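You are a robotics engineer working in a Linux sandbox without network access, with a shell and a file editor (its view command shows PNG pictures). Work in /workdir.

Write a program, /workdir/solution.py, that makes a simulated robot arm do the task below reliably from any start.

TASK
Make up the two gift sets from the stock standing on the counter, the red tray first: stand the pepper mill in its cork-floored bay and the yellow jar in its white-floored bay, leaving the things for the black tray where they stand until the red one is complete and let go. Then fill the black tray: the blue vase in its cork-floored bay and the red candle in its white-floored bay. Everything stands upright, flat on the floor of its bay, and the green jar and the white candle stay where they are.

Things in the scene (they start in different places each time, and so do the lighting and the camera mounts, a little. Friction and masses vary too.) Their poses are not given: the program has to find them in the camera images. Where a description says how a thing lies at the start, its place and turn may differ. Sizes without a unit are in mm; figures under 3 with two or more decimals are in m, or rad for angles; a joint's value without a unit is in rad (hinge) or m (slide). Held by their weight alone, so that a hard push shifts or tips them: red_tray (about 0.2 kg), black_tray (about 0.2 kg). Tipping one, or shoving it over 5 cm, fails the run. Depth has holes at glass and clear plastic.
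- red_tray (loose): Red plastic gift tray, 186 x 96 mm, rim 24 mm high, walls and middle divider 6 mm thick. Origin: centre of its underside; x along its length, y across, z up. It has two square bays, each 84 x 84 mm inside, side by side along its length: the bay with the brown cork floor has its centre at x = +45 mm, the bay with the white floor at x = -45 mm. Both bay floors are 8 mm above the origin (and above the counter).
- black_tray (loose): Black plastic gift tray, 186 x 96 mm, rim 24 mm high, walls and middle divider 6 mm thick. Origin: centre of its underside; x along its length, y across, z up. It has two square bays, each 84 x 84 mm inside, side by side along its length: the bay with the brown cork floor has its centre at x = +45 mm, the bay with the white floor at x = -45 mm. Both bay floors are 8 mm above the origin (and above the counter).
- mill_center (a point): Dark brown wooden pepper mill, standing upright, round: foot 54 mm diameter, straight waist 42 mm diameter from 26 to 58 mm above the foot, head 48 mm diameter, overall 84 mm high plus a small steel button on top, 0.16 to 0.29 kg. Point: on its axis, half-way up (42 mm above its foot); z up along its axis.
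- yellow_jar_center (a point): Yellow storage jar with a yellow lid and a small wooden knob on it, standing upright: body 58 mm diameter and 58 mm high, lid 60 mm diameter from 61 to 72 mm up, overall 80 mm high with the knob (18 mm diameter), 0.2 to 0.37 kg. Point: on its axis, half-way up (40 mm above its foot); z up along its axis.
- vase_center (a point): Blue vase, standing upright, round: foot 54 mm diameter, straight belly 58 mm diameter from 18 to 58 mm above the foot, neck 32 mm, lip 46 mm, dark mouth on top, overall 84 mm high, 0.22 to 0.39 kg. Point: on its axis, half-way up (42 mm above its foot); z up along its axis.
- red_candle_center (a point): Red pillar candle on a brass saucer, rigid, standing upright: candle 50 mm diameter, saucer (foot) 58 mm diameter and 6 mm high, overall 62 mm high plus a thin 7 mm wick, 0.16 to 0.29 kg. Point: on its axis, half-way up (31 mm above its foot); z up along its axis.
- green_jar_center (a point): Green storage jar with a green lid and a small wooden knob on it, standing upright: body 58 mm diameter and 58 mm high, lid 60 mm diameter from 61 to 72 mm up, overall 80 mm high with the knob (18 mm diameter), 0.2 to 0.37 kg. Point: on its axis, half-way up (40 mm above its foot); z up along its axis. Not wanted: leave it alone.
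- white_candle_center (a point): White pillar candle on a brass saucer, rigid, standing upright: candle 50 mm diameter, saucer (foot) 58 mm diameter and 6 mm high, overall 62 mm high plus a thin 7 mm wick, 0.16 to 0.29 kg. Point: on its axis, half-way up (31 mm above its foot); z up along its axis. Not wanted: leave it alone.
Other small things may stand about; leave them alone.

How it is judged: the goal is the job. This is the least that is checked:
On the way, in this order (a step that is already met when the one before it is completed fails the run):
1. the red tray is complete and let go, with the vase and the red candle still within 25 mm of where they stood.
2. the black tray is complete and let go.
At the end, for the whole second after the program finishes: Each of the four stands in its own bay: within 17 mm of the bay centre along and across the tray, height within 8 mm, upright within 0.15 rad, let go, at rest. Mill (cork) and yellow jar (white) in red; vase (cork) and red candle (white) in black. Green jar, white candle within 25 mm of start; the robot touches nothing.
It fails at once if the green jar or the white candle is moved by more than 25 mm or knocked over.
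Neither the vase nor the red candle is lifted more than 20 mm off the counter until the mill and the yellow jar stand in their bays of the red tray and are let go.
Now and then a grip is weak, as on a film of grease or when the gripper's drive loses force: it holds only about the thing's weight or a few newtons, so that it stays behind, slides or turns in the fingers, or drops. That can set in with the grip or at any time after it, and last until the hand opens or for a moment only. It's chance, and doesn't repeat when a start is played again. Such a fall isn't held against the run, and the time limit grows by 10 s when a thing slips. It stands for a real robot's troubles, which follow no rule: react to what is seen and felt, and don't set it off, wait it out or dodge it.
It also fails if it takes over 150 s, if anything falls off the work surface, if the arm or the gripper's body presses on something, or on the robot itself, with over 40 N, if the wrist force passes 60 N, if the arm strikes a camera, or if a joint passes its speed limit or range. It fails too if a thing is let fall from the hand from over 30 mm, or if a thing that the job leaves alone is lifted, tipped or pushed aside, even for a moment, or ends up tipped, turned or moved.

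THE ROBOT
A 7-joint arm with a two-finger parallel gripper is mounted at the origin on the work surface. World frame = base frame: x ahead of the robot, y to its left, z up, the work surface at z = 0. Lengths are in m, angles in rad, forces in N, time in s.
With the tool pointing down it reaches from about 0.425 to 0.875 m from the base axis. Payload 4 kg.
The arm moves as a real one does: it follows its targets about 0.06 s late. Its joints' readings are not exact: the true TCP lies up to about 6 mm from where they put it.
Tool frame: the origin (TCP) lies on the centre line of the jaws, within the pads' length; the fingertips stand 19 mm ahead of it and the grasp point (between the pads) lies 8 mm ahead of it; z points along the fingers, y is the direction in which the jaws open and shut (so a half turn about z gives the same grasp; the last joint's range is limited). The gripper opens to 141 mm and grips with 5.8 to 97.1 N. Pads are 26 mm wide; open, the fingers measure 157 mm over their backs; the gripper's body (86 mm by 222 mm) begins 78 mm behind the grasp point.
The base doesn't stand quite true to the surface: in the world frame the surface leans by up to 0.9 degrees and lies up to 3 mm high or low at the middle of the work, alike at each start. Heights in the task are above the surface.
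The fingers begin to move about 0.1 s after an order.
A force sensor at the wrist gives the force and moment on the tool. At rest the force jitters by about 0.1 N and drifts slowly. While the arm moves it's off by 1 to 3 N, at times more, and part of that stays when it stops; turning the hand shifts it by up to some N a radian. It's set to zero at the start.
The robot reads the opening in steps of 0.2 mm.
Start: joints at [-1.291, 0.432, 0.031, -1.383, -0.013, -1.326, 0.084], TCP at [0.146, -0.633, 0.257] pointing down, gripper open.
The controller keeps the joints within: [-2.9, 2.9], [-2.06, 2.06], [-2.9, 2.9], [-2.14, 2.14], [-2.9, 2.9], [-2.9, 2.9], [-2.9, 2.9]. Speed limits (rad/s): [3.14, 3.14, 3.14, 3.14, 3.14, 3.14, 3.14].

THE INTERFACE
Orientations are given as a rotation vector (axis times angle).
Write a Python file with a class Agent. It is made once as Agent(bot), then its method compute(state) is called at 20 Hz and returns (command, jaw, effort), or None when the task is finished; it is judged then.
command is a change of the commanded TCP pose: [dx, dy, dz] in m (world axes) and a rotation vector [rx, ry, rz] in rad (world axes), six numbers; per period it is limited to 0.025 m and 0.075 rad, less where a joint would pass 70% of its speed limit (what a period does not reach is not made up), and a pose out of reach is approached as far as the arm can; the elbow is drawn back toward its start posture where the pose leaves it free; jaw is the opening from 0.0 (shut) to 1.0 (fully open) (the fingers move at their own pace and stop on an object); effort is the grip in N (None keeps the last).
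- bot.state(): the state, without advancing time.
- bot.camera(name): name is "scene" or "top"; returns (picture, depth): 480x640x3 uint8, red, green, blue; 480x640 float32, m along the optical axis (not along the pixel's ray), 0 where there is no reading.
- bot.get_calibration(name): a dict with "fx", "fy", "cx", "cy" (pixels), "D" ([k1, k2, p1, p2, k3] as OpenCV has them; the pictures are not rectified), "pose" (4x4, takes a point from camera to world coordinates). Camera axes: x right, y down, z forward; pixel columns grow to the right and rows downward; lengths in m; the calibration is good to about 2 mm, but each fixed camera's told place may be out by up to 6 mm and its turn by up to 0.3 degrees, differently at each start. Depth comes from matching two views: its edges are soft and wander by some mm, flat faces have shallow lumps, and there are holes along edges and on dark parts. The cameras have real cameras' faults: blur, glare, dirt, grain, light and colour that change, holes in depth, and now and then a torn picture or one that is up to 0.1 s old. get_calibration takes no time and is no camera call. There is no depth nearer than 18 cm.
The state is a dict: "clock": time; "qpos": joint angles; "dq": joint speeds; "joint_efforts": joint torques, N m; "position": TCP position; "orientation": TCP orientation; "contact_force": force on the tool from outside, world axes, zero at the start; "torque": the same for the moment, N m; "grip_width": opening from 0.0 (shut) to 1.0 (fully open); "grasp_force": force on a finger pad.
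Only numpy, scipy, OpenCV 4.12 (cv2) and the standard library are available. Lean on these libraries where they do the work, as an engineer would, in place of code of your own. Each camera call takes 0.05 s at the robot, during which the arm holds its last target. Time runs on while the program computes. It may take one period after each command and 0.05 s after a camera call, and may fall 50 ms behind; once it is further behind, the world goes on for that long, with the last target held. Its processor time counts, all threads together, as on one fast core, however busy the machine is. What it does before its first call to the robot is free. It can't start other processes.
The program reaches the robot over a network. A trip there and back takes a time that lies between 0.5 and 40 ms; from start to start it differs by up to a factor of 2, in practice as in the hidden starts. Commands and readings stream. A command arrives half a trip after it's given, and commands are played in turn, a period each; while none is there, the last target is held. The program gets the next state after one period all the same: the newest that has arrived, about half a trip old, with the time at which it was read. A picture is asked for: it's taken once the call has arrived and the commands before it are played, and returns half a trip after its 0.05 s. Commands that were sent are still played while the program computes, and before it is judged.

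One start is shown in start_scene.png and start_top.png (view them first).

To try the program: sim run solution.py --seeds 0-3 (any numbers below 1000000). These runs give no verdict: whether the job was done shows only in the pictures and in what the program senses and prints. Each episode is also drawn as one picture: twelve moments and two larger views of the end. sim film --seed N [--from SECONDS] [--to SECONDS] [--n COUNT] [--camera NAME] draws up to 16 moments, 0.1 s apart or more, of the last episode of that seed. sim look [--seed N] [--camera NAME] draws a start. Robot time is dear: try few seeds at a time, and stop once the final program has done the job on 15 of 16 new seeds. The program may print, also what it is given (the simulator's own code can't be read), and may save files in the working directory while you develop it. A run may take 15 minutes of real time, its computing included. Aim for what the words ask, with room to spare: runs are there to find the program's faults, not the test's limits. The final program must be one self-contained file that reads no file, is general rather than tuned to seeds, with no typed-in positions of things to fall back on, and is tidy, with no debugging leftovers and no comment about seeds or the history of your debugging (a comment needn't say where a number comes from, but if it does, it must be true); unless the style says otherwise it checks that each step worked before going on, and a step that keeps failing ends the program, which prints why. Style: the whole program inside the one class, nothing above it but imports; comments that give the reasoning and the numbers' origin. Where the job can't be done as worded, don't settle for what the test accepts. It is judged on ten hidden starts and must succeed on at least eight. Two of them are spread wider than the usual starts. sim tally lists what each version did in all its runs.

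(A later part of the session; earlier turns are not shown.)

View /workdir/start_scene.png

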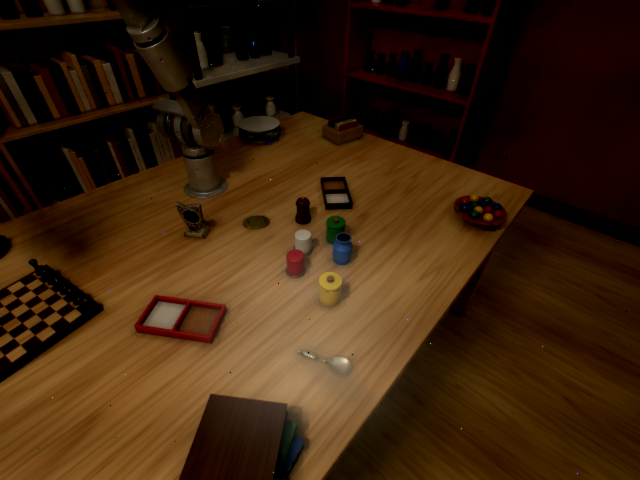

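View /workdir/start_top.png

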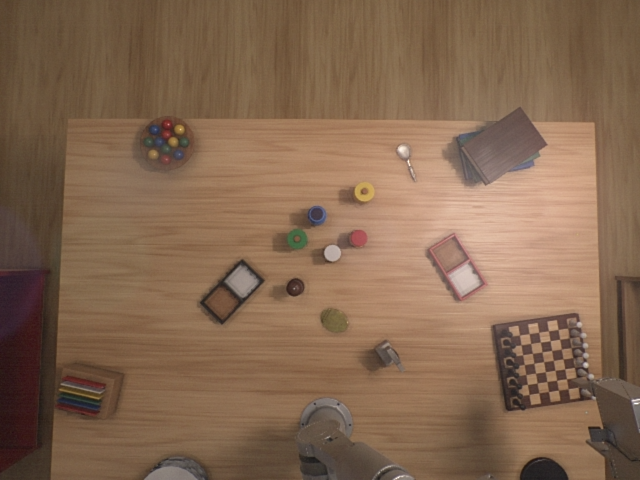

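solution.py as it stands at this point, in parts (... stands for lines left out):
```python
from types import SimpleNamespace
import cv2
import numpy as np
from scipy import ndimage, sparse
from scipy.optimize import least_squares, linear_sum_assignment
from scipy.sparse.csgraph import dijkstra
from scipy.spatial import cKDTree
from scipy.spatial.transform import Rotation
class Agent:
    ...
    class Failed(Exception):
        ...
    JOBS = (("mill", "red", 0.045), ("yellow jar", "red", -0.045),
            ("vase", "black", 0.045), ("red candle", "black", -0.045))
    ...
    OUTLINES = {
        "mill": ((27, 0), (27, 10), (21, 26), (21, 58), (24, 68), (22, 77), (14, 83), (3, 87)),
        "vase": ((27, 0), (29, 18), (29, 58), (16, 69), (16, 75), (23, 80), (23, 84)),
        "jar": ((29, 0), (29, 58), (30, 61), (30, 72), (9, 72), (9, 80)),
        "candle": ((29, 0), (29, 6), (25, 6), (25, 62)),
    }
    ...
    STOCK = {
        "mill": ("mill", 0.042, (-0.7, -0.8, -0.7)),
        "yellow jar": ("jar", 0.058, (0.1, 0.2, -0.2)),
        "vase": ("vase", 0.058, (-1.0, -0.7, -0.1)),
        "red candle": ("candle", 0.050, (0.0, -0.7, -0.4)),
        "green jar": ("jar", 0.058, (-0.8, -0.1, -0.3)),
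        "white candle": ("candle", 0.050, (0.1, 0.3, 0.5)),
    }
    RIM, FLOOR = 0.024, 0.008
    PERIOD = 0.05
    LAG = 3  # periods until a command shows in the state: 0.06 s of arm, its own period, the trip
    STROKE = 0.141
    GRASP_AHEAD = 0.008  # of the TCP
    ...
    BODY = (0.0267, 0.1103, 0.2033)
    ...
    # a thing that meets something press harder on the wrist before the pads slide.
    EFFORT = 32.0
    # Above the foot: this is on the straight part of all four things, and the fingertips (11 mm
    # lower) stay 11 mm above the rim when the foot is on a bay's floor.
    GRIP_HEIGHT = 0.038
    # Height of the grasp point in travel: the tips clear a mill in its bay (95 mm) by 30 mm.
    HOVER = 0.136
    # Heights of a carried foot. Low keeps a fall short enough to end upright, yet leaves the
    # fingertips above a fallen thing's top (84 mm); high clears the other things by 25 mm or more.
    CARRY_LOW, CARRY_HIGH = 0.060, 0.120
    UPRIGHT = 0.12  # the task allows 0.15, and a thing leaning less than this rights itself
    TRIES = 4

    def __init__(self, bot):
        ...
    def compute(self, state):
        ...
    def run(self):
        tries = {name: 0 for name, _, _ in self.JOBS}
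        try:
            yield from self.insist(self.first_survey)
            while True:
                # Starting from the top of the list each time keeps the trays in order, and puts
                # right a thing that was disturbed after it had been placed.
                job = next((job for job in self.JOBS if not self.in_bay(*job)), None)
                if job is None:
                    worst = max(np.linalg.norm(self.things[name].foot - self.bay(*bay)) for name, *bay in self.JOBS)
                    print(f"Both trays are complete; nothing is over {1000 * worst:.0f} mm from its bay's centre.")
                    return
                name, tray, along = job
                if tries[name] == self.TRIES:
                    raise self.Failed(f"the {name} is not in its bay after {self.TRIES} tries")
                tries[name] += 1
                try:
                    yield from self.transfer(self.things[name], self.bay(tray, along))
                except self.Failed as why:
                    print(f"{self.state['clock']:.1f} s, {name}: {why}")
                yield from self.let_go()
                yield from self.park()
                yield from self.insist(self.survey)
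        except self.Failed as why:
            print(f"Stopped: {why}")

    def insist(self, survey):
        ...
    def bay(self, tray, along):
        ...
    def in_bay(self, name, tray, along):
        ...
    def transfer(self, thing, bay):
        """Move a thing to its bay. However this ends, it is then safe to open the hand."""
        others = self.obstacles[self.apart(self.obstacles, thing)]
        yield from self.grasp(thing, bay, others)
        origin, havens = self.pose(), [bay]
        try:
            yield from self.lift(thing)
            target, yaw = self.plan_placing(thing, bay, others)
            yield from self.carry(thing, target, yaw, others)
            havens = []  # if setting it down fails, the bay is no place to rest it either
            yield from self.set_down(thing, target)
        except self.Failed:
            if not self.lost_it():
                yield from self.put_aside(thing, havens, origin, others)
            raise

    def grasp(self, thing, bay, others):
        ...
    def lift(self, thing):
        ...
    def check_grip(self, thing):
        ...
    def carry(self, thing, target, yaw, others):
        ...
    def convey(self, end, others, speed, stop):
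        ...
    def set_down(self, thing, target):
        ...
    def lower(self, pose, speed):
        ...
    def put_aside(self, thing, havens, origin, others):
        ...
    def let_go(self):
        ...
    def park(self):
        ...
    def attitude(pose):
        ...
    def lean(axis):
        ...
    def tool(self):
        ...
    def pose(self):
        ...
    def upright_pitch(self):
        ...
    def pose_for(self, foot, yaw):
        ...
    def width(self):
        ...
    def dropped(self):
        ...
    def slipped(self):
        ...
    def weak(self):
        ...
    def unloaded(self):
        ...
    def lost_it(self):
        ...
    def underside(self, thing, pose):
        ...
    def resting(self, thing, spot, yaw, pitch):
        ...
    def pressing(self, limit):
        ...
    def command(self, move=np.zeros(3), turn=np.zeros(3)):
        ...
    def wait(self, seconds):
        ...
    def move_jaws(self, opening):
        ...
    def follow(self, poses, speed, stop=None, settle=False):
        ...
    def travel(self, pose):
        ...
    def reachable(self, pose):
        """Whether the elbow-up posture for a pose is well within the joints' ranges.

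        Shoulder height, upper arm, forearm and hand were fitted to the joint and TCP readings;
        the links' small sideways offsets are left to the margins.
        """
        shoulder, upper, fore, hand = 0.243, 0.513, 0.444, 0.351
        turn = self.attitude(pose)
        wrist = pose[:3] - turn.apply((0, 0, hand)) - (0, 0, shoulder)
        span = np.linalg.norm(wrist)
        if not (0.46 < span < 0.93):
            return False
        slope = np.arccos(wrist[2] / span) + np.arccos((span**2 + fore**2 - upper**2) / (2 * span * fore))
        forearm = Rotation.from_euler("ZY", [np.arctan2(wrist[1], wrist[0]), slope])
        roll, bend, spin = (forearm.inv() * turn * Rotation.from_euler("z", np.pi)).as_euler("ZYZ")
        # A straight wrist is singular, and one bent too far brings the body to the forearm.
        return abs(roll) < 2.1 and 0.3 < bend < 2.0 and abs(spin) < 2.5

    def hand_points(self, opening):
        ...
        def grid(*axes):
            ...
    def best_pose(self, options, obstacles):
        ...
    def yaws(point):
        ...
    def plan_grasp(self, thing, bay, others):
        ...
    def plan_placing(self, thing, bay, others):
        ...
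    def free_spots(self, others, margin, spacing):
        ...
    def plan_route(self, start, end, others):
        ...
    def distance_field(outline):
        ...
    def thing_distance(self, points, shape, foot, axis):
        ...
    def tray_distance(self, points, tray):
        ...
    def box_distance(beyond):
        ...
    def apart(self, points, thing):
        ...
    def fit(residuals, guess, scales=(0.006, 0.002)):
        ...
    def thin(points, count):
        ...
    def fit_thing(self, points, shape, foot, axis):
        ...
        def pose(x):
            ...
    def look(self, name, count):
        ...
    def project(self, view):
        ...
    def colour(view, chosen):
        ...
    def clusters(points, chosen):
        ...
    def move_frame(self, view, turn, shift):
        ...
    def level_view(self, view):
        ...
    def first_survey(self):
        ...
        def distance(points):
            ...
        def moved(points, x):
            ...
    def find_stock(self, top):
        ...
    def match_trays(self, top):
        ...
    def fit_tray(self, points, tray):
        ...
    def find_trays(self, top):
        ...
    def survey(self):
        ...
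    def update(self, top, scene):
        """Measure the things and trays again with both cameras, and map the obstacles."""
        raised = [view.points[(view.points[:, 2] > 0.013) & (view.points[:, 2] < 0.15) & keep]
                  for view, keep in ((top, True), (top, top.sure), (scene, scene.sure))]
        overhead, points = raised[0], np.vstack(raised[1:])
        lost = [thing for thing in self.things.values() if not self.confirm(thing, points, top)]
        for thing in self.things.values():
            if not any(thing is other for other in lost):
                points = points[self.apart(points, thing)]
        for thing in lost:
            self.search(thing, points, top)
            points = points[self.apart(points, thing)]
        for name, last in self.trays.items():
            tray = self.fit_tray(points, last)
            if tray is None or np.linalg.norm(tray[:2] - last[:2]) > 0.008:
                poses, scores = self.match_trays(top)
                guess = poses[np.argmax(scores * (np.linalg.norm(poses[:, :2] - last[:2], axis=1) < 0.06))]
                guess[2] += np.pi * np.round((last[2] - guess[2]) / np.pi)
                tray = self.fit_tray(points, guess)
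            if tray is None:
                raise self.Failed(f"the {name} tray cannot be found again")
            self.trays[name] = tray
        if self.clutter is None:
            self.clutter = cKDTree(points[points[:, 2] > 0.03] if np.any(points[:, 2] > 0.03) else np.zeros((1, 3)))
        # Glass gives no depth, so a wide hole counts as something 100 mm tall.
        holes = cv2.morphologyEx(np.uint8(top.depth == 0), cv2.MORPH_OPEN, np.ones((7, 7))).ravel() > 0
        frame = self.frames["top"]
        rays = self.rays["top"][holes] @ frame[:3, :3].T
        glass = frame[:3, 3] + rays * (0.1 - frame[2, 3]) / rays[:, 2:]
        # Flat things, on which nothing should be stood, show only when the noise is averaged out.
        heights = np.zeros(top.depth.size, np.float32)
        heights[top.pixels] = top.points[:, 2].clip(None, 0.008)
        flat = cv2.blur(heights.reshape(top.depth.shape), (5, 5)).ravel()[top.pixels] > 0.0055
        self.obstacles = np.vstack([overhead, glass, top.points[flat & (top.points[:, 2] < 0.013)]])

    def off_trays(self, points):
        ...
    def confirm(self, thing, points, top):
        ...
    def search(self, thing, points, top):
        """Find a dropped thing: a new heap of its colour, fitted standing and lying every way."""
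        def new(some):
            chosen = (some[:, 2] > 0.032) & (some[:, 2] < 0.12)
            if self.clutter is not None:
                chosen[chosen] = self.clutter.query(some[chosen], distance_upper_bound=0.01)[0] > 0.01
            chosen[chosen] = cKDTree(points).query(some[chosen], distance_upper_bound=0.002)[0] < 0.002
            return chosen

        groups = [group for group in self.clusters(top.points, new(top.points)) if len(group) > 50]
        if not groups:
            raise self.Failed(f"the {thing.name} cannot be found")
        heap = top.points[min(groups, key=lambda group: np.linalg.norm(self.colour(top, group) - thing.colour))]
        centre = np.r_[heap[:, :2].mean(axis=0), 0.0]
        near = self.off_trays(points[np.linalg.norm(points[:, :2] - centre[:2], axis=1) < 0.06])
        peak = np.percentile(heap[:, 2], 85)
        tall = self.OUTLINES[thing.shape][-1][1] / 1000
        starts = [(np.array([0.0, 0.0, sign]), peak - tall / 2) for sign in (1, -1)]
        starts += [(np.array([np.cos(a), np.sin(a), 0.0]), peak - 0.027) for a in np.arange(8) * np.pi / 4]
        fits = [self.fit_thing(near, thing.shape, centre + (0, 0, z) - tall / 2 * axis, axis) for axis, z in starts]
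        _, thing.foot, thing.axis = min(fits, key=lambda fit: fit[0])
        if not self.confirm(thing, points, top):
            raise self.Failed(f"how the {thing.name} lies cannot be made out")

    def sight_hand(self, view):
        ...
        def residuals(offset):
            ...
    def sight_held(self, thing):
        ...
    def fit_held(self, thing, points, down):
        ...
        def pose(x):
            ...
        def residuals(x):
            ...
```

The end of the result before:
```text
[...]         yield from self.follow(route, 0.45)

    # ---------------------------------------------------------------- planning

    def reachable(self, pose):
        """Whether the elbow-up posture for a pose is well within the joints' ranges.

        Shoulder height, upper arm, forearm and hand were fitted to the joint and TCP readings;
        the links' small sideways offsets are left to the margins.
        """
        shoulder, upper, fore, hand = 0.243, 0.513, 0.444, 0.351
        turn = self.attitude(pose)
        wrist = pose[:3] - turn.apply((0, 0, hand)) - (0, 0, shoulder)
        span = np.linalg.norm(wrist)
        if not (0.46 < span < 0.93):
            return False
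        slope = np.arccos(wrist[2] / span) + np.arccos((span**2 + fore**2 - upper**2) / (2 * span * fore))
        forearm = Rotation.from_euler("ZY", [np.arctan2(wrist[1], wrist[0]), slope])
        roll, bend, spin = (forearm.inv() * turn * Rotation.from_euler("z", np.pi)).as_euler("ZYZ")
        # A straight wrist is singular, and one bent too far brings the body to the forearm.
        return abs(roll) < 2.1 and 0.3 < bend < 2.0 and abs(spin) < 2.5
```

```bash
cd /workdir; python3 - <<'E'
s=open('solution.py').read()
def rep(a,b):
    global s
    assert s.count(a)>=1,a
    s=s.replace(a,b)
rep('''        origin, havens = self.pose(), [bay]
''','''        origin = self.pose()
        havens = [bay, thing.foot] if self.lean(thing.axis) < self.UPRIGHT else [bay]
''')
rep("havens = []  # if setting","havens = havens[1:]  # if setting")
rep('''                    worst = max(np.linalg.norm(self.things[name].foot - self.bay(*bay)) for name, *bay in self.JOBS)
                    print(f"Both trays are complete; nothing is over {1000 * worst:.0f} mm from its bay's centre.")
''','''                    off = [self.things[name].foot - self.bay(*bay) for name, *bay in self.JOBS]
                    print("Both trays are complete; mm off centre:", np.round(1000 * np.linalg.norm(off, axis=1)))
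''')
rep("if not (0.46 < span < 0.93):","if not 0.46 < span < 0.93:")
rep("Low keeps a fall short enough to end upright, yet leaves the","Low makes a fall likely to end upright, yet leaves the")
rep('''            self.clutter = cKDTree(points[points[:, 2] > 0.03] if np.any(points[:, 2] > 0.03) else np.zeros((1, 3)))
''','''            self.clutter = cKDTree(points[points[:, 2] > 0.03])  # what stood about from the start
''')
rep('''        heap = top.points[min(groups, key=lambda group: np.linalg.norm(self.colour(top, group) - thing.colour))]
''','''        unlike = [np.linalg.norm(self.colour(top, group) - thing.colour) for group in groups]
        heap = top.points[groups[np.argmin(unlike)]]
''')
open('solution.py','w').write(s)
E
python3 -c "
from scipy.spatial import cKDTree;import numpy as np
print(cKDTree(np.zeros((0,3))).query(np.ones((2,3)),distance_upper_bound=.01))"; wc -l solution.py; sed -n '470,$p' solution.py
cat solution.py devtail.py > dev.py
(cat dev.py fault.py; echo "PLAN={'mill':'behind','yellow jar':'rim','vase':'weakrim','red candle':'rim'}") > t2.py
(cat dev.py topple.py; cat <<'E'
    once=False
    def plan_placing(s,t,b,o):
        if s.lean(t.axis)>.5 and not s.once: s.once=True; raise s.Failed('forced')
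        return super().plan_placing(t,b,o)
VICTIMS=('vase',)
E
) > t1.py
(sim run t2.py --seeds 13; sim run t1.py --seeds 17) > r2.txt;  grep -v -e ' hand \[.*\]$' -e printed -e ' held ' r2.txt
```

```text
(array([inf, inf]), array([0, 0]))
975 solution.py
        return abs(roll) < 2.1 and 0.3 < bend < 2.0 and abs(spin) < 2.5

    def hand_points(self, opening):
        """Points on the hand's outside about the grasp point. Depth shows the fingers thickening
        from the stated 8 mm to 16 mm at the root, where carriages reach 40 mm further out."""
        def grid(*axes):
            return np.stack(np.meshgrid(*axes), -1).reshape(-1, 3)

        finger = grid((-0.013, 0, 0.013), [0.0], np.linspace(0.011, -0.075, 9))
        finger[:, 1] = opening / 2 + 0.008 + 0.093 * (0.011 - finger[:, 2])
        finger = np.vstack([finger, grid((-0.022, 0.022), opening / 2 + np.r_[0.02, 0.04], [-0.078])])
        body = grid((-0.028, 0, 0.028), np.linspace(-0.111, 0.111, 13), np.linspace(-0.09, -0.2, 5))
        bracket = grid([-0.058], (-0.015, 0.015), (-0.085, -0.105))
        return np.vstack([finger, finger * (1, -1, 1), body, bracket])

    def best_pose(self, options, obstacles):
        """Of (pose, opening, merit) options, the reachable one with most room, and that room.

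        Room beyond 15 mm is no better, which leaves the choice to the merit, to a small turn of
        the wrist, and to jaws that lie across the scene camera's view and so do not hide the thing.
        """
        # What the top camera sees is taken as solid down to the counter.
        solid = cKDTree(np.vstack([obstacles * (1, 1, part) for part in np.linspace(1, 0.3, 6)]))
        yaw_now = self.pose()[3] - np.arctan2(*self.pose()[1::-1])
        hands = {opening: self.hand_points(opening) for opening in {option[1] for option in options}}
        best = (-np.inf, None, None, 0.0)
        for pose, opening, merit in options:
            points = self.attitude(pose).apply(hands[opening]) + pose[:3]
            if points[:, 2].min() < 0.005 or not self.reachable(pose):
                continue
            room = min(solid.query(points, distance_upper_bound=0.015)[0].min(), 0.015)
            view = np.arctan2(*(pose[:2] - self.frames["scene"][:2, 3])[::-1])
            turn = abs(pose[3] - np.arctan2(pose[1], pose[0]) - yaw_now)
            score = room + merit + 0.003 * min(abs(np.cos(pose[3] - view)), 0.85) - 0.0007 * turn
            if score > best[0]:
                best = (score, pose, opening, room)
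        return best[1:]

    @staticmethod
    def yaws(point):
        """Yaws that keep the last joint about 0.7 rad from its stops."""
        return np.arctan2(point[1], point[0]) + np.linspace(-2.2, 2.2, 45)

    def plan_grasp(self, thing, bay, others):
        """An upright thing is gripped from above at any yaw. A fallen one is gripped across its
        axis with the hand pitched towards its top, so that standing it up needs less pitch."""
        centre = thing.foot + self.GRIP_HEIGHT * thing.axis
        lean = self.lean(thing.axis)
        if lean < self.UPRIGHT:
            # A slight pitch moves the wrist by 70 mm, which helps at the edge of the reach. The
            # hand keeps its pitch until it lets go, so that has to suit the bay as well.
            goal = bay + (0, 0, self.GRIP_HEIGHT)
            poses = [(np.r_[centre, yaw, pitch], -0.05 * abs(pitch)) for pitch in (0.0, -0.2, 0.2)
                     if any(self.reachable(np.r_[goal, yaw, pitch]) for yaw in self.yaws(goal))
                     for yaw in self.yaws(centre)]
        else:
            poses = []
            azimuth = np.arctan2(centre[1], centre[0])
            for side in (1, -1):
                heading = np.arctan2(side * thing.axis[1], side * thing.axis[0])
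                yaw = azimuth + (heading - azimuth + np.pi) % (2 * np.pi) - np.pi
                for pitch in np.arange(0, min(lean, 1.2), 0.08):
                    # With over 1.2 rad left to turn the hand would meet the counter, so the thing
                    # would have to be laid down and gripped once more.
                    merit = -0.005 * abs(pitch - lean / 2) - 0.008 * (lean - pitch > 1.2)
                    # A shallower grip lets the fingertips clear a rim that the thing lies against;
                    # their lowest corner has to stay 4 mm below its axis.
                    spare = 0.011 * np.cos(pitch) + 0.013 * np.sin(pitch) - 0.004
                    poses += [(np.r_[centre + (0, 0, up), yaw, side * pitch], merit - 0.5 * up)
                              for up in (0, spare / 2, spare) if abs(yaw - azimuth) < 2.6]
        # The sighted hand is good to about 3 mm; a narrower gap is taken only where room is short.
        widest = thing.diameter + 0.006
        options = [(pose, widest + 2 * gap, merit + 0.8 * gap)
                   for pose, merit in poses for gap in (0.011, 0.007, 0.004)]
        pose, opening, room = self.best_pose(options, others)
        if pose is None or room < 0.003:
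            raise self.Failed("there is no room or reach for a grasp")
        return pose, opening

    def plan_placing(self, thing, bay, others):
        """Where to stand the held thing, and at what yaw: in its bay, or, if a pitched hand has no
        room or reach there, on a free spot from which it can be picked up upright."""
        for spots in ([bay], self.free_spots(others, 0.07, 0.06)):
            options = [(self.pose_for(spot, yaw), thing.diameter + 0.03, -0.01 * np.linalg.norm(spot - bay))
                       for spot in spots for yaw in self.yaws(spot)[::1 if spot is bay else 3]]
            pose, _, room = self.best_pose(options, others)
            if room > 0.005:
                return pose[:3] + self.attitude(pose).apply(self.held.foot), pose[3]
        raise self.Failed("there is no room or reach to stand it up")

    def free_spots(self, others, margin, spacing):
        """The forty nearest well-reached spots that have bare counter within the margin."""
        spots = np.mgrid[-12:13, -12:13].reshape(2, -1).T * spacing + self.pose()[:2]
        spots = spots[(cKDTree(others[:, :2]).query(spots)[0] > margin)
                      & (np.abs(np.hypot(*spots.T) - 0.61) < 0.16) & (spots[:, 0] > 0.35)]
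        order = np.argsort(np.linalg.norm(spots - self.pose()[:2], axis=1))
        return [np.r_[spot, 0.0] for spot in spots[order[:40]]]

    def plan_route(self, start, end, others):
        """The cheapest track on a 10 mm grid, and its least distance from anything tall.

        A thing may drop at any time, so the track also shuns rims, on which it would topple.
        """
        cells = np.stack(np.meshgrid(np.arange(0, 0.95, 0.01), np.arange(-0.8, 0.8, 0.01)), -1)
        index = np.arange(cells[..., 0].size).reshape(cells.shape[:2])
        cells = cells.reshape(-1, 2)
        tall = cKDTree(others[others[:, 2] > 0.035, :2])
        room = tall.query(cells, distance_upper_bound=0.08)[0]
        bare = cKDTree(others[:, :2]).query(cells, distance_upper_bound=0.04)[0] > 0.04
        price = (1 + 2 * ~bare + 100 * np.clip(0.075 - room, 0, None) + 40 * (room < 0.048)
                 + 400 * np.clip(np.abs(np.hypot(*cells.T) - 0.63) - 0.18, 0, None))
        pairs = ((index[:, :-1], index[:, 1:]), (index[:-1], index[1:]),
                 (index[:-1, :-1], index[1:, 1:]), (index[:-1, 1:], index[1:, :-1]))
        a, b = (np.concatenate([pair[k].ravel() for pair in pairs]) for k in (0, 1))
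        weight = np.linalg.norm(cells[a] - cells[b], axis=1) * (price[a] + price[b])
        graph = sparse.csr_matrix((weight, (a, b)), shape=(len(cells),) * 2)
        first, last = (np.linalg.norm(cells - point, axis=1).argmin() for point in (start, end))
        towards = dijkstra(graph, directed=False, indices=last, return_predecessors=True)[1]
        chain = [first]
        while chain[-1] != last:
            chain.append(towards[chain[-1]])
        # Mirroring the track about its ends keeps them in place while the corners are rounded.
        track = np.pad(np.vstack([start, cells[chain[1:-1]], end]), ((8, 8), (0, 0)),
                       "reflect", reflect_type="odd")
        track = ndimage.gaussian_filter1d(track, 2.0, axis=0)[8:-8]
        return track, tall.query(track)[0].min()

    # ---------------------------------------------------------------- models

    @staticmethod
    def distance_field(outline):
        """Signed distance to an outline over (height + 60 mm, radius), in cells of 1 mm."""
        polygon = np.float32([*outline, *[(-radius, z) for radius, z in reversed(outline)]])
        return np.array([[-cv2.pointPolygonTest(polygon, (radius, z), True) / 1000
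                          for radius in range(100)] for z in range(-60, 150)])

    def thing_distance(self, points, shape, foot, axis):
        along = (points - foot) @ axis
        radius = np.linalg.norm(points - foot - np.outer(along, axis), axis=1)
        return ndimage.map_coordinates(self.fields[shape], [1000 * along + 60, 1000 * radius],
                                       order=1, mode="nearest")

    def tray_distance(self, points, tray):
        """Signed distance to a tray: 6 mm walls on the outlines of two 90 mm squares, and floor."""
        local = np.abs(Rotation.from_euler("z", -tray[2]).apply(points - (*tray[:2], 0))[:, :2])
        square = self.box_distance(np.abs(local - (0.045, 0)) - 0.045)
        walls = self.box_distance(np.c_[np.abs(square) - 0.003, points[:, 2] - self.RIM])
        return np.minimum(walls, self.box_distance(np.c_[square, points[:, 2] - self.FLOOR]))

    @staticmethod
    def box_distance(beyond):
        """Signed distance to a box, from how far each point lies beyond each of its faces."""
        return np.linalg.norm(np.maximum(beyond, 0), axis=1) + np.minimum(beyond.max(axis=1), 0)

    def apart(self, points, thing):
        """Which points are no part of a thing, nor of the blur that runs down from its edges."""
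        columns = [points * (1, 1, 0) + (0, 0, thing.foot[2] + up) for up in (0.005, 0.04 * thing.axis[2])]
        distance = [self.thing_distance(p, thing.shape, thing.foot, thing.axis) for p in (points, *columns)]
        return np.min(distance, axis=0) > 0.010

    @staticmethod
    def fit(residuals, guess, scales=(0.006, 0.002)):
        """Robust least squares, narrowing to the depth noise of about 2 mm."""
        for scale in scales:
            result = least_squares(residuals, guess, loss="cauchy", f_scale=scale, x_scale="jac",
                                   xtol=1e-4, ftol=1e-4, gtol=None, max_nfev=25)
            guess = result.x
        return result

    @staticmethod
    def thin(points, count):
        return points[::len(points) // count + 1]

    def fit_thing(self, points, shape, foot, axis):
        """Refine a pose; returns the misfit, foot and axis. Weak priors hold what is not seen."""
        points = self.thin(points, 600)
        across = np.linalg.svd(axis[None])[2][1:]

        def pose(x):
            turned = axis + x[3:] @ across
            turned /= np.linalg.norm(turned)
            return foot + x[:3] + 0.04 * (axis - turned), turned

        result = self.fit(lambda x: np.r_[self.thing_distance(points, shape, *pose(x)),
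                                          0.05 * x[:3], 0.01 * x[3:]], np.zeros(5))
        return (result.cost / len(points), *pose(result.x))

    # ---------------------------------------------------------------- vision

    def look(self, name, count):
        """Points from the median of several depth pictures, which drops holes and torn frames."""
        pictures, depths = zip(*(self.bot.camera(name) for _ in range(count)))
        stack = np.sort(depths, axis=0)
        middle = np.minimum(((stack == 0).sum(axis=0) + count) // 2, count - 1)
        depth = np.take_along_axis(stack, middle[None], axis=0)[0]
        # Soft edges string false points between a thing and what lies behind it.
        smooth = cv2.morphologyEx(depth, cv2.MORPH_GRADIENT, np.ones((3, 3))) < 0.025
        view = SimpleNamespace(name=name, depth=depth, pictures=pictures, smooth=smooth.ravel())
        self.project(view)
        return view

    def project(self, view):
        """Put a view's points in the counter frame, keeping those over the arm's part of it."""
        frame = self.frames[view.name]
        points = (self.rays[view.name] * view.depth.reshape(-1, 1)) @ frame[:3, :3].T + frame[:3, 3]
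        radius = np.hypot(points[:, 0], points[:, 1])
        view.pixels = np.flatnonzero((view.depth.ravel() > 0) & (radius > 0.2) & (radius < 1.05)
                                     & (points[:, 0] > 0.05) & (points[:, 2] > -0.03))
        view.points, view.sure = points[view.pixels], view.smooth[view.pixels]

    @staticmethod
    def colour(view, chosen):
        """The log colour of some of a view's points, over that of the counter."""
        counter = view.pixels[np.abs(view.points[:, 2]) < 0.004][::50]
        own, ground = (np.median([picture.reshape(-1, 3)[pixels] for picture in view.pictures], axis=(0, 1))
                       for pixels in (view.pixels[chosen], counter))
        return np.log((own + 5) / (ground + 5))

    @staticmethod
    def clusters(points, chosen):
        """Indices of the chosen points, in groups that hang together on a 6 mm plan grid."""
        chosen = np.flatnonzero(chosen)
        cells = tuple(((points[chosen, :2] + 1.1) / 0.006).astype(int).T)
        grid = np.zeros((370, 370), bool)
        grid[cells] = True
        labels, count = ndimage.label(grid, np.ones((3, 3)))
        return [chosen[labels[cells] == label] for label in range(1, count + 1)]

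    def move_frame(self, view, turn, shift):
        change = np.eye(4)
        change[:3, :3], change[:3, 3] = turn.as_matrix(), shift
        self.frames[view.name] = change @ self.frames[view.name]
        self.project(view)

    def level_view(self, view):
        """Turn and raise a camera's frame so that the counter is z = 0; returns the change."""
        near = view.sure & (view.points[:, 2] < 0.03) & (np.abs(np.hypot(*view.points[:, :2].T) - 0.6) < 0.25)
        points = self.thin(view.points[near], 3000)
        if len(points) < 500:
            raise self.Failed(f"the {view.name} camera does not show the counter")
        a, b, c = self.fit(lambda x: points[:, :2] @ x[:2] + x[2] - points[:, 2], np.zeros(3)).x
        turn, shift = Rotation.from_rotvec((-b, a, 0)), np.array([0, 0, -c])
        self.move_frame(view, turn, shift)
        return turn, shift

    def first_survey(self):
        """Find and name everything from above, then tie the top camera to the scene camera."""
        top, scene = self.look("top", 5), self.look("scene", 5)
        self.level_view(top)
        turn, shift = self.level_view(scene)
        self.level, self.shift = turn * self.level, turn.apply(self.shift) + shift
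        self.find_stock(top)
        self.find_trays(top)

        def distance(points):
            return np.min([self.thing_distance(points, t.shape, t.foot, t.axis) for t in self.things.values()]
                          + [self.tray_distance(points, tray) for tray in self.trays.values()], axis=0)
< truncated lines 260-306 >
...   heights = np.where(top.points[:, 2] > 0.03, self.FLOOR, top.points[:, 2])
        plan = np.bincount(cells, heights, np.prod(shape)) / np.bincount(cells, None, np.prod(shape)).clip(1)
        plan = np.float32(1000 * plan.reshape(shape))
        plan = cv2.GaussianBlur(plan, (0, 0), 1.0) - cv2.GaussianBlur(plan, (0, 0), 6.0)
        grid = np.mgrid[-28:29, -28:29, 0:1].reshape(3, -1).T * 0.004
        angles, scores = np.linspace(0, np.pi, 36, endpoint=False), []
        for angle in angles:
            pattern = sum(depth * (self.tray_distance(grid + (0, 0, z), (0, 0, angle)) < 0)
                          for z, depth in ((0.004, 8), (0.016, 16))).reshape(57, 57).astype(np.float32)
            pattern = cv2.GaussianBlur(pattern, (0, 0), 1.0) - cv2.GaussianBlur(pattern, (0, 0), 6.0)
            scores.append(cv2.filter2D(plan, -1, pattern / np.sum(pattern**2)))
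        places = np.indices(shape).reshape(2, -1).T * 0.004 + origin + 0.002
        return np.c_[places, angles[np.argmax(scores, axis=0).ravel()]], np.max(scores, axis=0).ravel()

    def fit_tray(self, points, tray):
        """Refine a tray's pose on the points at rim height; returns None if it is not there."""
        points = points[(points[:, 2] > 0.013) & (points[:, 2] < 0.028)]
        points = self.thin(points[self.tray_distance(points, tray) < 0.015], 800)
        if len(points) < 80:
            return None
        result = self.fit(lambda x: self.tray_distance(points, x), tray)
        return result.x if np.mean(np.abs(result.fun) < 0.004) > 0.6 else None

    def find_trays(self, top):
        poses, scores = self.match_trays(top)
        found = []
        while len(found) < 2:
            guess = poses[scores.argmax()]
            if scores.max() < 0.3:
                raise self.Failed(f"only {len(found)} of the two trays can be seen")
            scores[np.linalg.norm(poses[:, :2] - guess[:2], axis=1) < 0.1] = 0
            tray = self.fit_tray(top.points, guess)
            if tray is None:
                continue
            reach = 0.045 * np.array([np.cos(tray[2]), np.sin(tray[2])])
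            ahead, behind = (self.colour(top, np.linalg.norm(top.points[:, :2] - centre, axis=1) < 0.028)
                             for centre in (tray[:2] + reach, tray[:2] - reach))
            if ahead[2] > behind[2]:  # white has far more blue than cork
                tray[2] += np.pi
            rim = self.colour(top, (top.points[:, 2] > 0.015) & (self.tray_distance(top.points, tray) < 0.001))
            found.append((2 * rim[0] - rim[1], tray))  # red is both brighter and redder than black
        found.sort(key=lambda entry: entry[0])
        self.trays = {"black": found[0][1], "red": found[1][1]}

    def survey(self):
        before = [thing.foot for thing in self.things.values()]
        self.update(self.look("top", 5), self.look("scene", 5))
        for thing, foot in zip(self.things.values(), before):
            if self.lean(thing.axis) > self.UPRIGHT and np.linalg.norm(thing.foot - foot) > 0.004:
                raise self.Failed(f"the {thing.name} does not come to rest")

    def update(self, top, scene):
        """Measure the things and trays again with both cameras, and map the obstacles."""
        raised = [view.points[(view.points[:, 2] > 0.013) & (view.points[:, 2] < 0.15) & keep]
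                  for view, keep in ((top, True), (top, top.sure), (scene, scene.sure))]
        overhead, points = raised[0], np.vstack(raised[1:])
        lost = [thing for thing in self.things.values() if not self.confirm(thing, points, top)]
        for thing in self.things.values():
            if not any(thing is other for other in lost):
                points = points[self.apart(points, thing)]
        for thing in lost:
            self.search(thing, points, top)
            points = points[self.apart(points, thing)]
        for name, last in self.trays.items():
            tray = self.fit_tray(points, last)
            if tray is None or np.linalg.norm(tray[:2] - last[:2]) > 0.008:
                poses, scores = self.match_trays(top)
                guess = poses[np.argmax(scores * (np.linalg.norm(poses[:, :2] - last[:2], axis=1) < 0.06))]
                guess[2] += np.pi * np.round((last[2] - guess[2]) / np.pi)
                tray = self.fit_tray(points, guess)
            if tray is None:
                raise self.Failed(f"the {name} tray cannot be found again")
            self.trays[name] = tray
        if self.clutter is None:
            self.clutter = cKDTree(points[points[:, 2] > 0.03])  # what stood about from the start
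        # Glass gives no depth, so a wide hole counts as something 100 mm tall.
        holes = cv2.morphologyEx(np.uint8(top.depth == 0), cv2.MORPH_OPEN, np.ones((7, 7))).ravel() > 0
        frame = self.frames["top"]
        rays = self.rays["top"][holes] @ frame[:3, :3].T
        glass = frame[:3, 3] + rays * (0.1 - frame[2, 3]) / rays[:, 2:]
        # Flat things, on which nothing should be stood, show only when the noise is averaged out.
        heights = np.zeros(top.depth.size, np.float32)
        heights[top.pixels] = top.points[:, 2].clip(None, 0.008)
        flat = cv2.blur(heights.reshape(top.depth.shape), (5, 5)).ravel()[top.pixels] > 0.0055
        self.obstacles = np.vstack([overhead, glass, top.points[flat & (top.points[:, 2] < 0.013)]])

    def off_trays(self, points):
        return points[np.min([self.tray_distance(points, tray) for tray in self.trays.values()], axis=0) > 0.005]

    def confirm(self, thing, points, top):
        """Refit a thing where it is believed to be; returns whether the top view bears that out."""
        near = self.off_trays(points[self.thing_distance(points, thing.shape, thing.foot, thing.axis) < 0.018])
        if len(near) < 60:
            return False
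        _, foot, axis = self.fit_thing(near, thing.shape, thing.foot, thing.axis)
        centre = foot + 0.04 * axis
        over = top.points[np.linalg.norm(top.points[:, :2] - centre[:2], axis=1) < 0.02]
        if len(over) < 20 or np.mean(np.abs(self.thing_distance(over, thing.shape, foot, axis)) < 0.004) < 0.8:
            return False
        if self.lean(axis) < self.UPRIGHT:
            axis = np.array([0.0, 0.0, 1.0])
            foot = centre - 0.04 * axis
        elif self.lean(axis) > self.lean(thing.axis) + 0.3:
            return False  # so large a turn needs the search, which tries both ends as the foot
        thing.foot, thing.axis = foot, axis
        return True

    def search(self, thing, points, top):
        """Find a dropped thing: a new heap of its colour, fitted standing and lying every way."""
        def new(some):
            chosen = (some[:, 2] > 0.032) & (some[:, 2] < 0.12)
            if self.clutter is not None:
                chosen[chosen] = self.clutter.query(some[chosen], distance_upper_bound=0.01)[0] > 0.01
            chosen[chosen] = cKDTree(points).query(some[chosen], distance_upper_bound=0.002)[0] < 0.002
            return chosen

        groups = [group for group in self.clusters(top.points, new(top.points)) if len(group) > 50]
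        if not groups:
            raise self.Failed(f"the {thing.name} cannot be found")
        unlike = [np.linalg.norm(self.colour(top, group) - thing.colour) for group in groups]
        heap = top.points[groups[np.argmin(unlike)]]
        centre = np.r_[heap[:, :2].mean(axis=0), 0.0]
        near = self.off_trays(points[np.linalg.norm(points[:, :2] - centre[:2], axis=1) < 0.06])
        peak = np.percentile(heap[:, 2], 85)
        tall = self.OUTLINES[thing.shape][-1][1] / 1000
        starts = [(np.array([0.0, 0.0, sign]), peak - tall / 2) for sign in (1, -1)]
        starts += [(np.array([np.cos(a), np.sin(a), 0.0]), peak - 0.027) for a in np.arange(8) * np.pi / 4]
        fits = [self.fit_thing(near, thing.shape, centre + (0, 0, z) - tall / 2 * axis, axis) for axis, z in starts]
        _, thing.foot, thing.axis = min(fits, key=lambda fit: fit[0])
        if not self.confirm(thing, points, top):
            raise self.Failed(f"how the {thing.name} lies cannot be made out")

    def sight_hand(self, view):
        """Correct the joint readings by where the scene camera sees the gripper's body."""
        point, turn = self.tool()
        local = turn.inv().apply(view.points[view.sure & (view.points[:, 2] > 0.1)] - point)
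        x, y, back = np.abs(local[:, 0]), np.abs(local[:, 1]), -local[:, 2]
        # Within 20 mm of the box, without the fingers' carriages and the wrist.
        local = self.thin(local[(x < 0.047) & (y < 0.131) & (back > 0.11)
                                & (back < np.where(y > 0.045, 0.224, 0.185))], 900)
        if len(local) < 150:
            return

        def residuals(offset):
            moved = local - offset
            return np.r_[self.box_distance(np.c_[np.abs(moved[:, :2]), -moved[:, 2]] - self.BODY), 0.3 * offset]

        result = self.fit(residuals, np.zeros(3))
        if np.median(np.abs(result.fun)) < 0.002:
            self.shift = self.shift + turn.apply(result.x)
            self.sighted = True

    def sight_held(self, thing):
        """Measure how the thing sits in the fingers, in which it can slide and turn about y."""
        yield from self.wait(0.15)  # a picture may be 0.1 s old
        view = self.look("scene", 3)
        yield from self.wait(0.05)
        if self.lost_it():
            raise self.Failed("it fell from the fingers")
        self.sight_hand(view)
        point, turn = self.tool()
        held = self.held
        held.width = self.width()
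        points = view.points[view.sure & (view.points[:, 2] > 0.013)]
        points = self.off_trays(points[np.linalg.norm(points - point, axis=1) < 0.1])
        for other in self.things.values():
            if other is not thing:
                points = points[self.apart(points, other)]
        local = turn.inv().apply(points - point)
        x, y = np.abs(local[:, 0]), np.abs(local[:, 1])
        fingers = (x < 0.018) & (y > held.width / 2 - 0.005) & (local[:, 2] < 0.016)
        local = self.thin(local[~fingers & (y < 0.04) & (local[:, 2] > -0.06)], 500)
        if len(local) >= 60:
            self.fit_held(thing, local, turn.inv().apply((0, 0, -1.0)))
        yield from self.wait(0.05)

    def fit_held(self, thing, points, down):
        """Update the held pose from points in the tool frame, changing no more than they demand."""
        held = self.held
        votes = len(points) // 40 + 1  # "it has not moved" weighs as much as one point in forty

        def pose(x):
            swing = Rotation.from_rotvec((0, sum(x[3:]), 0))
            return swing.apply(held.foot) + x[:3], swing.apply(held.axis)

        def residuals(x):
            return np.r_[self.thing_distance(points, thing.shape, *pose(x)), np.tile(x[:3], votes)]

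        best = self.fit(residuals, np.zeros(3))
        slid = min((self.fit(residuals, slide * down) for slide in (0.012, 0.025, 0.04)), key=lambda r: r.cost)
        if slid.cost < 0.9 * best.cost:
            best = slid
        turned = self.fit(residuals, np.r_[best.x, 0.0])
        if abs(turned.x[3]) > self.UPRIGHT and turned.cost < 0.6 * best.cost:
            best = turned
        if np.median(np.abs(best.fun)) < 0.002:
            held.foot, held.axis = pose(best.x)
            return
        # Caught by its rounded top, a thing can hang at any angle.
        _, foot, axis = min((self.fit_thing(points, thing.shape, held.foot + slide * down, held.axis)
                             for slide in (0.0, 0.025, 0.05)), key=lambda fit: fit[0])
        if np.median(np.abs(self.thing_distance(points, thing.shape, foot, axis))) < 0.0015:
            held.foot, held.axis = foot, axis
seed 13: ran (50.27 s, 2.17 s of it while the program computed)
  peaks (forces smoothed over 0.04 s; joint_speed as a share of its limit): {'wrist_N': 11.42, 'joint_speed': 0.27}
    1.7 mill [517.6 139.5  -0.8]
    8.1 INJECT behind mill
    8.6 s, mill: it fell from the fingers
    13.2 mill [519.  139.6  -0.7]
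    24.2   down err [ 0.3  0.1 -0.5] F [-1.6  1.1  9.5]
    28.4 yellow jar [660.8 -43.3  -0.1]
    36.3 INJECT rim yellow jar
    37.0 s, yellow jar: it fell from the fingers
    40.6 SEARCH yellow jar [ 432.9 -140.9   34.5] [-93.7  13.9  32. ]
    42.7 yellow jar [ 433.5 -140.    34.9]
    42.7   plan None None 0.0
    42.7 s, yellow jar: there is no room or reach for a grasp
    44.8 yellow jar [ 433.2 -139.9   35. ]
    44.8   plan None None 0.0
    44.8 s, yellow jar: there is no room or reach for a grasp
    46.9 yellow jar [ 433.2 -140.9   34.1]
    46.9   plan None None 0.0
    46.9 s, yellow jar: there is no room or reach for a grasp
    Stopped: the yellow jar is not in its bay after 4 tries
    tag 0.4988 dips [(8.3, 0), (8.3, 0), (8.4, 0), (8.4, 0), (36.5, 0), (36.5, 0), (36.6, 0), (36.6, 0)]
      FINAL mill [ 1.3  0.4 -2. ] 0.0
      FINAL yellow jar [-13.6  13.7  26.3] 1.25
      FINAL vase [-95.6 219.   -7.6] 0.0
      FINAL red candle [-118.    71.3   -8.8] 0.0
      moved white candle [ 0.2  0.7 -0.2]  moved green jar [0.1 0.1 0.1]  tray black [ 0.4  0.5 13.1]  tray red [-3.3  1.4 33. ]
seed 13 drawn, picture: /workdir/pics/film_62_13.png
1 run
seed 17: ran (112.86 s, 2.45 s of it while the program computed)
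  peaks (forces smoothed over 0.04 s; joint_speed as a share of its limit): {'wrist_N': 9.98, 'joint_speed': 0.33}
    1.7 mill [602.3  85.3  -1.9]
    13.8   down err [0.1 0.1 0.1] F [0.1 0.3 3.7]
    18.3 yellow jar [697.8   9.7  -0.7]
    29.9   down err [0.1 0.2 0.9] F [-1.1 -0.5  8.7]
    34.9 vase [623.3 -51.6   0. ]
    41.1   plan [ 654.2  -21.2   45.  1351.6 -950. ] 0.09 0.0036
    41.1   plan None None 0.0
    41.1   plan None None 0.0
    41.1   plan None None 0.0
    41.1   plan None None 0.0
    41.1   plan [654.2 -21.2  45.  964.9 950. ] 0.09 0.015
    47.7 TOPPLE
    48.3 s, vase: toppled on purpose
    53.6 SEARCH vase [657.1 -14.1  27. ] [58.9 80.8  2.6]
    55.6 vase [657.5 -14.3  26.3]
    55.6   plan [679.9  16.3  27.8 938.2 800. ] 0.086 0.015
    64.9   plan [ 681.8   30.4   26.5 1420.6  839.8] 0.088 0.015
    69.3 s, vase: forced
    74.5 vase [679.2  -7.   27.8]
    74.5   plan [ 683.7   30.7   28.  1453.2  800. ] 0.086 0.015
    81.2   plan [ 484.8 -365.3   48.6  653.1 -767.2] 0.088 0.0138
    89.4   down err [-0.5 -0.5  0.2] F [-1.3  0.3  4.1]
    95.5 red candle [457.6 -75.9  -0.4]
    107.3   down err [ 0.  -0.2  0.2] F [-1.8  2.5  8.9]
    Both trays are complete; mm off centre: [4. 2. 3. 1.]
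    tag 0.5019 dips [(47.8, 0), (47.9, 0), (47.9, 0), (48.0, 0), (48.0, 0), (48.1, 0), (48.1, 0), (48.2, 0)]
      FINAL mill [-0.3  3.2 -1.8] 0.0
      FINAL yellow jar [ 1.4  0.7 -1.4] 0.0
      FINAL vase [-2.9 -0.7  0.2] 0.0
      FINAL red candle [-0.6 -0.5 -0.9] 0.0
      moved white candle [-1.2 -0.3 -0.4]  moved green jar [ 0.   0.4 -0.1]  tray black [-0.  -0.1 -5.6]  tray red [  0.    0.  -10.9]
seed 17 drawn, picture: /workdir/pics/film_63_17.png
1 run
```

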